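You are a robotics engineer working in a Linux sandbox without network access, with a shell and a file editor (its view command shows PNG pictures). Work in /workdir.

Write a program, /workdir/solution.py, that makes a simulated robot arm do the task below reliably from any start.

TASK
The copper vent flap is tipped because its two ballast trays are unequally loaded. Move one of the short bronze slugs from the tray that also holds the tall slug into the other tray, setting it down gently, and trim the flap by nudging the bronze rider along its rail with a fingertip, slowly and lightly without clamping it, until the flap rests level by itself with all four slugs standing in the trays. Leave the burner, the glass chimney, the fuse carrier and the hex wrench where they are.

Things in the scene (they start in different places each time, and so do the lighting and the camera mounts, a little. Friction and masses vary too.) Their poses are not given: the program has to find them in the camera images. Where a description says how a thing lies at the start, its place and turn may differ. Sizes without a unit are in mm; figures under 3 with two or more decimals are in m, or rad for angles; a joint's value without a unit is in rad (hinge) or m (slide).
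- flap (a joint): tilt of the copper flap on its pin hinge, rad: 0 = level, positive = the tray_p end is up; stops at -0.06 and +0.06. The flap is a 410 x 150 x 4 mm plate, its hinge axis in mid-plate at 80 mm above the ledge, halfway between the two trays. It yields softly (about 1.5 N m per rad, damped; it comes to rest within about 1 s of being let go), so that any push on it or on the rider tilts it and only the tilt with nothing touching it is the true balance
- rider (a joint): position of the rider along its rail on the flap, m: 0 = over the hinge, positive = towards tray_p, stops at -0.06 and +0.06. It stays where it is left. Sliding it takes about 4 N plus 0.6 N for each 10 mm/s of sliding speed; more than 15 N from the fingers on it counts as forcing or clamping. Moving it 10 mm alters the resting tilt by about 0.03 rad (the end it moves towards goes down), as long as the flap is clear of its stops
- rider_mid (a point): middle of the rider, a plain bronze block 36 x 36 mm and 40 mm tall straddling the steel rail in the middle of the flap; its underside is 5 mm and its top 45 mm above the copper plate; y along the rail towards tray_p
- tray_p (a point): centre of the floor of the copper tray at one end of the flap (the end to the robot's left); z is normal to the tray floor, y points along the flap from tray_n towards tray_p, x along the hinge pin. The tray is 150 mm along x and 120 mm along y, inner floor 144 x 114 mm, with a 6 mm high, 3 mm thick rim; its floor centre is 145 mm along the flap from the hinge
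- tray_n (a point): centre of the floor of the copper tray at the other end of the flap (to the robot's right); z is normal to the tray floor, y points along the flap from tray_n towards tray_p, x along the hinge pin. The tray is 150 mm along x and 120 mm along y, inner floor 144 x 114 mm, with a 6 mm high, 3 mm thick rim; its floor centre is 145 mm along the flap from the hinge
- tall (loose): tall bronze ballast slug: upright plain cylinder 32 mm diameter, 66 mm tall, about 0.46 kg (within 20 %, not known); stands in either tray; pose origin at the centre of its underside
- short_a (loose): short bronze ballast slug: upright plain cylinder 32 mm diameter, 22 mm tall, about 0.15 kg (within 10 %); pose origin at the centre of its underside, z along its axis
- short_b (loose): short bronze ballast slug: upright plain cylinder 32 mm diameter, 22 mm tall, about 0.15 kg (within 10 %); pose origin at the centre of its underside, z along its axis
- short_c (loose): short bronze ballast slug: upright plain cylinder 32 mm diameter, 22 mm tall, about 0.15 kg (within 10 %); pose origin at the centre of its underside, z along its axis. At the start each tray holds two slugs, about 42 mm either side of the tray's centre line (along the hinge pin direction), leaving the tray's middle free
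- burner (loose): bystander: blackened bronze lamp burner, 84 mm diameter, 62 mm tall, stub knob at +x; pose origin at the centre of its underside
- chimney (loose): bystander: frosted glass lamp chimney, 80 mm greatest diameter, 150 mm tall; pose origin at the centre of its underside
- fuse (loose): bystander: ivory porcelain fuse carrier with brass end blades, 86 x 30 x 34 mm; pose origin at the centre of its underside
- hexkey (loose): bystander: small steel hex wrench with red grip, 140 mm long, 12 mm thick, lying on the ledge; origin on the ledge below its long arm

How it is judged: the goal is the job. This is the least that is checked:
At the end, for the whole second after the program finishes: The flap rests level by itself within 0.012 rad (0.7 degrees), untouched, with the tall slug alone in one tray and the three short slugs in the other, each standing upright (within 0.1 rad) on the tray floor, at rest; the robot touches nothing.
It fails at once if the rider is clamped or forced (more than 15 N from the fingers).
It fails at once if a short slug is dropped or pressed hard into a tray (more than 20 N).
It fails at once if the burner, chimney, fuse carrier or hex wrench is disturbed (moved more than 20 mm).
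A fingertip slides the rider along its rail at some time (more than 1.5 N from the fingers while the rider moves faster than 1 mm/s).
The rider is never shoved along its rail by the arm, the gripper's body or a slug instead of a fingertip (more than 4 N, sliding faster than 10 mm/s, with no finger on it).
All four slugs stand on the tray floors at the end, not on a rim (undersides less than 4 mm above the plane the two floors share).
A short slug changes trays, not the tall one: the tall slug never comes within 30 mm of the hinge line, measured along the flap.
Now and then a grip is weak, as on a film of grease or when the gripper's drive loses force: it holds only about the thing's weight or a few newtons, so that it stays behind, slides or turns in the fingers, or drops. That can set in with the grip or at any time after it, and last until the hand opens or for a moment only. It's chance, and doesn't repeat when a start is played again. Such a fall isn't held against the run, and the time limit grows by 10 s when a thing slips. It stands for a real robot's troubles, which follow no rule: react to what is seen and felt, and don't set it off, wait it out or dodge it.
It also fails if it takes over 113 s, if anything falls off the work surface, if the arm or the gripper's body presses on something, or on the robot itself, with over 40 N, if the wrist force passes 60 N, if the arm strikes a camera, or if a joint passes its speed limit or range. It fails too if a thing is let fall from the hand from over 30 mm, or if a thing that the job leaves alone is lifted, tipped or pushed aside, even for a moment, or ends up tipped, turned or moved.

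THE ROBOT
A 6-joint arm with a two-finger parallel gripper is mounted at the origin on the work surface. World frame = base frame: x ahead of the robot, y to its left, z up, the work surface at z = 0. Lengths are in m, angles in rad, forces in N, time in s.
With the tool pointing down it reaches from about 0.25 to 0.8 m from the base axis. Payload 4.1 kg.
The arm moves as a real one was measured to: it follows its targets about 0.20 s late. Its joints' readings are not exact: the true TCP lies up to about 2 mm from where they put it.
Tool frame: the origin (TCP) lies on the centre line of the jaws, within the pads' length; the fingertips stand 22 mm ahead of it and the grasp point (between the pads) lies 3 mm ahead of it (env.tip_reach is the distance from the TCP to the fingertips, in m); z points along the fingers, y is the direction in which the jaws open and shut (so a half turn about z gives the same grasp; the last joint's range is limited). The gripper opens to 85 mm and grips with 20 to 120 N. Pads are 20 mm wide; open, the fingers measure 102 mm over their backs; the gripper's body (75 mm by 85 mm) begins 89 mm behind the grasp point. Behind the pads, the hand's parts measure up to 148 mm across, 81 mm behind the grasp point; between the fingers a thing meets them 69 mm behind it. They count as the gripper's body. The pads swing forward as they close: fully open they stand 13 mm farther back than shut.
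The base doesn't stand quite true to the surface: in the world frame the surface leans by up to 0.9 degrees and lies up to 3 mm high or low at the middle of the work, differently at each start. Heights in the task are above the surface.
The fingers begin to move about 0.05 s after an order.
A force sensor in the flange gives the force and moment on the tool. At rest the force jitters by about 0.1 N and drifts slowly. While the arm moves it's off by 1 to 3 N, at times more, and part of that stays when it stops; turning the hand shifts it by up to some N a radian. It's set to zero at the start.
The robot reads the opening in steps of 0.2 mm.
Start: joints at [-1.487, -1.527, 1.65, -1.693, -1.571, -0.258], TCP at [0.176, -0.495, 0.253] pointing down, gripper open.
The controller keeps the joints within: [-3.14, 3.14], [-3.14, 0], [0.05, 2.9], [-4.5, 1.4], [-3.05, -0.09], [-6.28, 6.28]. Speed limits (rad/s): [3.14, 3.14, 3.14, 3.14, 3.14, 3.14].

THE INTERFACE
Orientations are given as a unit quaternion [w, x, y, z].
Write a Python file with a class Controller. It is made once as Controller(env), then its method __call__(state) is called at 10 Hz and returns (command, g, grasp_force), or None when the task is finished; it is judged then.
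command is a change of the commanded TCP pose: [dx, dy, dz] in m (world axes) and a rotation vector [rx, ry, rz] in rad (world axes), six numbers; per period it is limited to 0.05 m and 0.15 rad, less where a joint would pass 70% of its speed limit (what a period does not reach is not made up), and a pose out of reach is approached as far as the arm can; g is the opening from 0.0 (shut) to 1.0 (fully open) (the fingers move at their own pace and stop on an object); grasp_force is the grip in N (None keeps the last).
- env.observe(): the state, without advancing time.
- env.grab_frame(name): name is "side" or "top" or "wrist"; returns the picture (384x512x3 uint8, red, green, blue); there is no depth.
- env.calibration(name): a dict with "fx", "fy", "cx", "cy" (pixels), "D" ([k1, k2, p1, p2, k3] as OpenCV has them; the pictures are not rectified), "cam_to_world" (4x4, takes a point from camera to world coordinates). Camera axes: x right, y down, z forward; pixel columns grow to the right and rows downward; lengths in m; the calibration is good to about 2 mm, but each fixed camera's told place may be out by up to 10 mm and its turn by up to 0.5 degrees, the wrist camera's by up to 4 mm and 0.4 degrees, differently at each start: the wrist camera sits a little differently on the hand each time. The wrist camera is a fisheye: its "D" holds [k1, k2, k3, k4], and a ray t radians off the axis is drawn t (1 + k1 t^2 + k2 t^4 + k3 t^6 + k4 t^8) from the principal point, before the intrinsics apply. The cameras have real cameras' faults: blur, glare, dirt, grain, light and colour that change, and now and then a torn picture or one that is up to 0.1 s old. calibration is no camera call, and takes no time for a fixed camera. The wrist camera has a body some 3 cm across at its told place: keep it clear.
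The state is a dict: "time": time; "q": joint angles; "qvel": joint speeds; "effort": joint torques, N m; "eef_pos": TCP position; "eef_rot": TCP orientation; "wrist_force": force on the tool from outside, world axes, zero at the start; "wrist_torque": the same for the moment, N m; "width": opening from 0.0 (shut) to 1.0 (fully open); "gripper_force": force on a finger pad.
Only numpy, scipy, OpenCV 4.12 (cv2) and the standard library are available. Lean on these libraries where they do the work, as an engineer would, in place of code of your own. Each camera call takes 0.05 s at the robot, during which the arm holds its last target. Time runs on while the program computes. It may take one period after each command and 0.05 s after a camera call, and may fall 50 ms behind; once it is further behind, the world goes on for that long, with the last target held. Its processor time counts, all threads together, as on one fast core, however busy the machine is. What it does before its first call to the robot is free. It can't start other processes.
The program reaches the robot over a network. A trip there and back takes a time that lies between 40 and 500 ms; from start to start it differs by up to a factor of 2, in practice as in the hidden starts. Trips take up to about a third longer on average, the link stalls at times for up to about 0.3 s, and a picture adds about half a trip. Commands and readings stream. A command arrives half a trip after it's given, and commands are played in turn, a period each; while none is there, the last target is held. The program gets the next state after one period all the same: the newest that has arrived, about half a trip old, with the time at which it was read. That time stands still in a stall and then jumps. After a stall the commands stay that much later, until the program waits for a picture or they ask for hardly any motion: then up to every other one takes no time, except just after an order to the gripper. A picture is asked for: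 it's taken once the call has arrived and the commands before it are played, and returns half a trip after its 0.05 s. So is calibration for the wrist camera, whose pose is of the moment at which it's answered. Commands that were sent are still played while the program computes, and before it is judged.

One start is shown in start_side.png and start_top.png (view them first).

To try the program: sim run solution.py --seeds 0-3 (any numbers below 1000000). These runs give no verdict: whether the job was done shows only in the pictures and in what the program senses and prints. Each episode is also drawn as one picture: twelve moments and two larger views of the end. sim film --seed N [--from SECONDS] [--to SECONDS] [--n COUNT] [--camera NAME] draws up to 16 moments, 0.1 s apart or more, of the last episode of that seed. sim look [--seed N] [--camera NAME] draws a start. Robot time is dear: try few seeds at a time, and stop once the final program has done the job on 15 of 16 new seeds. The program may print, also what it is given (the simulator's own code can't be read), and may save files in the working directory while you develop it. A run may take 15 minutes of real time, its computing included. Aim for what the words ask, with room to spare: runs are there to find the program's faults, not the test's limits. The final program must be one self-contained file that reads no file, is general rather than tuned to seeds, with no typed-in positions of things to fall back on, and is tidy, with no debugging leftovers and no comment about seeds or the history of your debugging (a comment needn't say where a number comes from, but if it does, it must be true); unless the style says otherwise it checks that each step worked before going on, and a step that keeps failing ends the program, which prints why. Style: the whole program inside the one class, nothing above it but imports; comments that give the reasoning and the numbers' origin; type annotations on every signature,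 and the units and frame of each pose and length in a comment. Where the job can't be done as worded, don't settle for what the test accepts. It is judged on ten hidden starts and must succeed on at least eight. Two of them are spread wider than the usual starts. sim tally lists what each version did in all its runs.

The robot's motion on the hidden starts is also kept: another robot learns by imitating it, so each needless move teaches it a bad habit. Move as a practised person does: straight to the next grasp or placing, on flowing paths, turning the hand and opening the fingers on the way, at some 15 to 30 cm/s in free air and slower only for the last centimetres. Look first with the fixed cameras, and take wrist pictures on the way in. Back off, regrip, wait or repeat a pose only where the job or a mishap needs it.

View /workdir/start_side.png

View /workdir/start_top.png

```bash
cd /workdir; ls -la; sim --help; sim run --help; sim look --help; sim film --help; nproc; python3 -V
```

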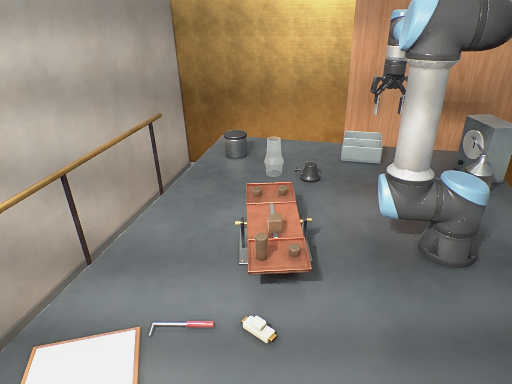

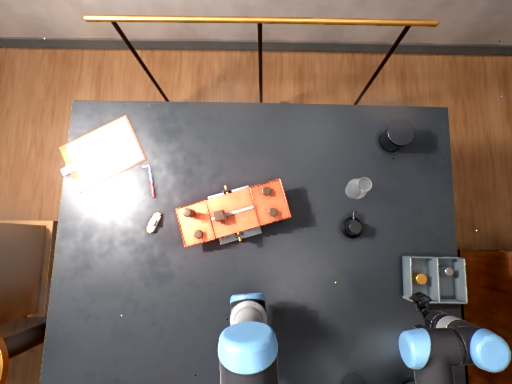

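```text
total 452
drwxr-xr-x  3 agent agent   4096 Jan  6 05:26 .
drwxr-xr-x 23 root  root    4096 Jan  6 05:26 ..
drwxr-xr-x  2 agent agent   4096 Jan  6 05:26 pics
-rw-r--r--  1 agent agent 239843 Jan  1  1970 start_side.png
-rw-r--r--  1 agent agent 208190 Jan  1  1970 start_top.png
usage: sim [-h] {run,look,film,tally} ...

positional arguments:
  {run,look,film,tally}

options:
  -h, --help            show this help message and exit
usage: sim run [-h] [--seeds SEEDS] [--film] program

positional arguments:
  program

options:
  -h, --help     show this help message and exit
  --seeds SEEDS
  --film
usage: sim look [-h] [--seed SEED] [--camera CAMERA]

options:
  -h, --help       show this help message and exit
  --seed SEED
  --camera CAMERA
usage: sim film [-h] [--seed SEED] [--from START] [--to STOP] [--n N]
                [--camera CAMERA]

options:
  -h, --help       show this help message and exit
  --seed SEED
  --from START
  --to STOP
  --n N
  --camera CAMERA
4
Python 3.13.15
```

```bash
cd /workdir; for s in 1 2 3; do for c in top side wrist; do sim look --seed $s --camera $c; done; done; ls pics; sim tally
```

```text
picture: /workdir/pics/look_1.png
picture: /workdir/pics/look_2.png
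picture: /workdir/pics/look_3.png
picture: /workdir/pics/look_4.png
picture: /workdir/pics/look_5.png
picture: /workdir/pics/look_6.png
picture: /workdir/pics/look_7.png
picture: /workdir/pics/look_8.png
picture: /workdir/pics/look_9.png
look_1.png
look_2.png
look_3.png
look_4.png
look_5.png
look_6.png
look_7.png
look_8.png
look_9.png
no runs yet
```

```bash
cd /workdir; python3 -c "
import cv2,numpy as np
im=[cv2.imread(f'pics/look_{i}.png') for i in range(1,10)]
print(im[0].shape)
cv2.imwrite('m.png',np.vstack([np.hstack(im[3*i:3*i+3]) for i in range(3)]))"
```

View /workdir/m.png

```text
(384, 512, 3)
```

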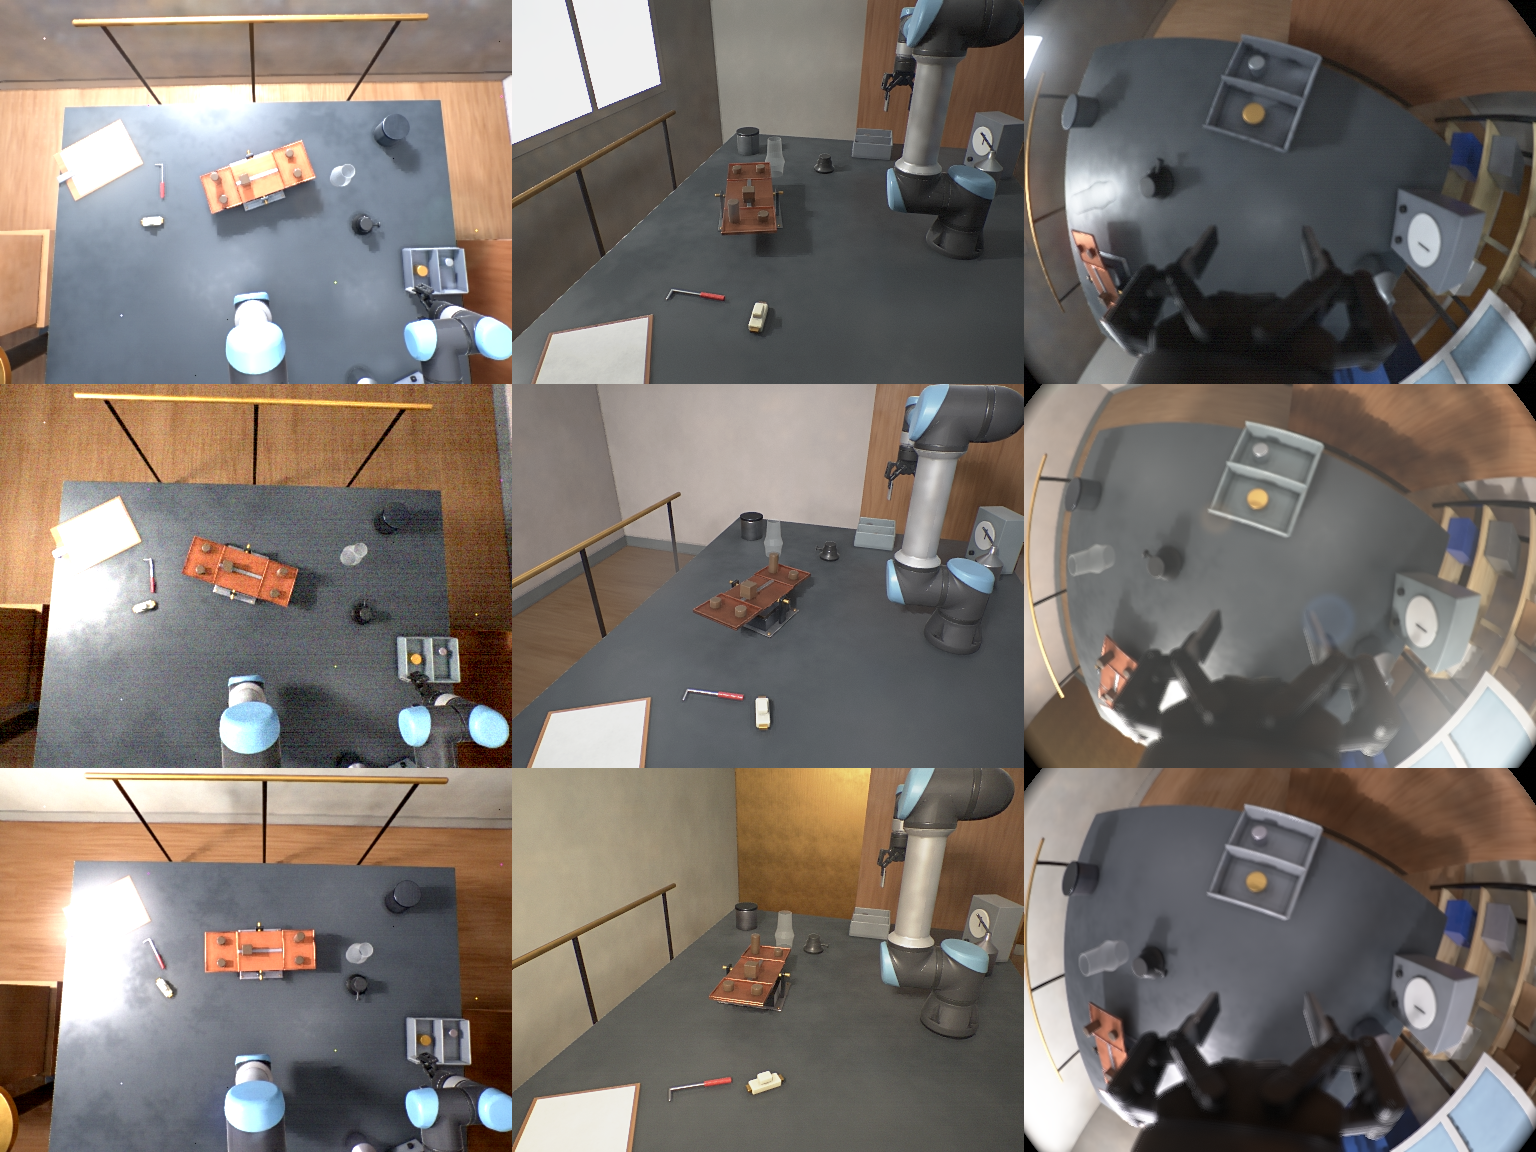

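```bash
cd /workdir; mkdir -p data; cat > grab.py <<'E'
import numpy as np, pickle, time, os
class Controller:
    def __init__(s, env): s.env=env
    def __call__(s, st):
        e=s.env; d={'st':st}
        for c in ('top','side','wrist'):
            d[c]=[e.grab_frame(c) for _ in range(2 if c!='wrist' else 1)]; d['c'+c]=e.calibration(c)
        n=len([f for f in os.listdir('data') if f.startswith('s_')])
        pickle.dump(d,open(f'data/s_{int(d["top"][0].sum())}.pk','wb'))
        print('saved',int(d["top"][0].sum()), e.observe()['time'], e.tip_reach)
        return None
E
sim run grab.py --seeds 0-11; ls data; python3 -c "
import pickle,glob,numpy as np
np.set_printoptions(precision=4,suppress=True)
for f in sorted(glob.glob('data/s_*'))[:2]:
    d=pickle.load(open(f,'rb'));print(d['st'])
    for c in ('top','side','wrist'):print(c,d['c'+c])
"
```

```text
seed 0: ran (3.49 s)
  peaks (forces smoothed over 0.04 s; joint_speed as a share of its limit): {'wrist_N': 0.03, 'joint_speed': 0.0}
  printed:
    saved 71151129 2.0833 0.022
seed 1: ran (3.05 s)
  peaks (forces smoothed over 0.04 s; joint_speed as a share of its limit): {'wrist_N': 0.02, 'joint_speed': 0.0}
  printed:
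    saved 92417274 1.6667 0.022
seed 2: ran (4.18 s)
  peaks (forces smoothed over 0.04 s; joint_speed as a share of its limit): {'wrist_N': 0.02, 'joint_speed': 0.0}
  printed:
    saved 69482510 2.7167 0.022
seed 3: ran (3.6 s)
  peaks (forces smoothed over 0.04 s; joint_speed as a share of its limit): {'wrist_N': 0.02, 'joint_speed': 0.0}
  printed:
    saved 74569598 2.175 0.022
seed 4: ran (3.61 s)
  peaks (forces smoothed over 0.04 s; joint_speed as a share of its limit): {'wrist_N': 0.04, 'joint_speed': 0.0}
  printed:
    saved 73303665 2.2 0.022
seed 5: ran (3.38 s)
  peaks (forces smoothed over 0.04 s; joint_speed as a share of its limit): {'wrist_N': 0.03, 'joint_speed': 0.0}
  printed:
    saved 100429732 1.975 0.022
seed 6: ran (3.98 s)
  peaks (forces smoothed over 0.04 s; joint_speed as a share of its limit): {'wrist_N': 0.02, 'joint_speed': 0.0}
  printed:
    saved 77530097 2.5333 0.022
seed 7: ran (3.63 s)
  peaks (forces smoothed over 0.04 s; joint_speed as a share of its limit): {'wrist_N': 0.02, 'joint_speed': 0.0}
  printed:
    saved 69948898 2.2083 0.022
seed 8: ran (4.36 s)
  peaks (forces smoothed over 0.04 s; joint_speed as a share of its limit): {'wrist_N': 0.03, 'joint_speed': 0.0}
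  printed:
    saved 61972053 2.8833 0.022
seed 9: ran (3.45 s)
  peaks (forces smoothed over 0.04 s; joint_speed as a share of its limit): {'wrist_N': 0.02, 'joint_speed': 0.0}
  printed:
    saved 117641867 2.0333 0.022
seed 10: ran (4.18 s)
  peaks (forces smoothed over 0.04 s; joint_speed as a share of its limit): {'wrist_N': 0.02, 'joint_speed': 0.0}
  printed:
    saved 76364482 2.7333 0.022
seed 11: ran (3.63 s)
  peaks (forces smoothed over 0.04 s; joint_speed as a share of its limit): {'wrist_N': 0.02, 'joint_speed': 0.0}
  printed:
    saved 126601785 2.2083 0.022
12 run
s_100429732.pk
s_117641867.pk
s_126601785.pk
s_61972053.pk
s_69482510.pk
s_69948898.pk
s_71151129.pk
s_73303665.pk
s_74569598.pk
s_76364482.pk
s_77530097.pk
s_92417274.pk
{'time': 0.0, 'q': array([-1.4871, -1.5271,  1.6496, -1.6932, -1.5708, -0.2581]), 'qvel': array([ 0.0001,  0.0013, -0.0001, -0.0018,  0.0011, -0.0001]), 'effort': array([ -0.1835, -24.4543, -23.0712,  -2.5474,  -0.0566,   0.0237]), 'eef_pos': array([ 0.176 , -0.4946,  0.2532]), 'eef_rot': array([-0.    ,  0.8171, -0.5765, -0.    ]), 'wrist_force': array([0., 0., 0.]), 'wrist_torque': array([-0.0062, -0.0022, -0.0005]), 'gripper_force': 0.0, 'width': 1.000327868852459}
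top {'fx': 313.576, 'fy': 313.208, 'cx': 259.348, 'cy': 194.332, 'D': array([-0.0529,  0.0582,  0.0001,  0.0002, -0.0191]), 'cam_to_world': array([[-0.0188, -0.992 ,  0.1251,  0.3914],
       [-0.9998,  0.0181, -0.0065, -0.0165],
       [ 0.0041, -0.1252, -0.9921,  1.2299],
       [ 0.    ,  0.    ,  0.    ,  1.    ]])}
side {'fx': 369.616, 'fy': 369.728, 'cx': 258.42266666666666, 'cy': 193.20133333333334, 'D': array([ 0.0059, -0.0444, -0.0001, -0.0001,  0.03  ]), 'cam_to_world': array([[-0.9624, -0.1027,  0.2516,  0.2491],
       [-0.2703,  0.46  , -0.8458,  0.9532],
       [-0.0289, -0.882 , -0.4704,  0.6514],
       [ 0.    ,  0.    ,  0.    ,  1.    ]])}
wrist {'fx': 196.928, 'fy': 196.9472, 'cx': 250.23919999999998, 'cy': 201.9608, 'D': array([-0.0232,  0.0018, -0.0002, -0.0006]), 'cam_to_world': array([[-0.9421, -0.3229, -0.0905,  0.1913],
       [-0.3354,  0.9074,  0.2534, -0.5749],
       [ 0.0003,  0.2691, -0.9631,  0.4186],
       [ 0.    ,  0.    ,  0.    ,  1.    ]])}
{'time': 0.0, 'q': array([-1.4871, -1.5271,  1.6496, -1.6932, -1.5708, -0.2581]), 'qvel': array([-0.0013, -0.0002, -0.    , -0.0003,  0.0005, -0.0006]), 'effort': array([  0.3428, -25.0434, -22.9355,  -2.5877,  -0.0283,   0.0667]), 'eef_pos': array([ 0.176 , -0.4946,  0.2532]), 'eef_rot': array([-0.    ,  0.8171, -0.5765, -0.    ]), 'wrist_force': array([0., 0., 0.]), 'wrist_torque': array([ 0.001 , -0.0025, -0.0024]), 'gripper_force': 0.0, 'width': 1.000327868852459}
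top {'fx': 313.576, 'fy': 313.208, 'cx': 259.348, 'cy': 194.332, 'D': array([-0.0529,  0.0582,  0.0001,  0.0002, -0.0191]), 'cam_to_world': array([[-0.0285, -0.9911,  0.1297,  0.4066],
       [-0.9996,  0.0273, -0.0109, -0.0042],
       [ 0.0073, -0.13  , -0.9915,  1.2475],
       [ 0.    ,  0.    ,  0.    ,  1.    ]])}
side {'fx': 369.616, 'fy': 369.728, 'cx': 258.42266666666666, 'cy': 193.20133333333334, 'D': array([ 0.0059, -0.0444, -0.0001, -0.0001,  0.03  ]), 'cam_to_world': array([[-0.9568, -0.1686,  0.2368,  0.2872],
       [-0.2884,  0.4497, -0.8453,  0.9725],
       [ 0.0361, -0.8771, -0.4789,  0.635 ],
       [ 0.    ,  0.    ,  0.    ,  1.    ]])}
wrist {'fx': 196.928, 'fy': 196.9472, 'cx': 250.23919999999998, 'cy': 201.9608, 'D': array([-0.0232,  0.0018, -0.0002, -0.0006]), 'cam_to_world': array([[-0.9421, -0.3229, -0.0905,  0.1913],
       [-0.3354,  0.9074,  0.2534, -0.5749],
       [ 0.0003,  0.2691, -0.9631,  0.4186],
       [ 0.    ,  0.    ,  0.    ,  1.    ]])}
```

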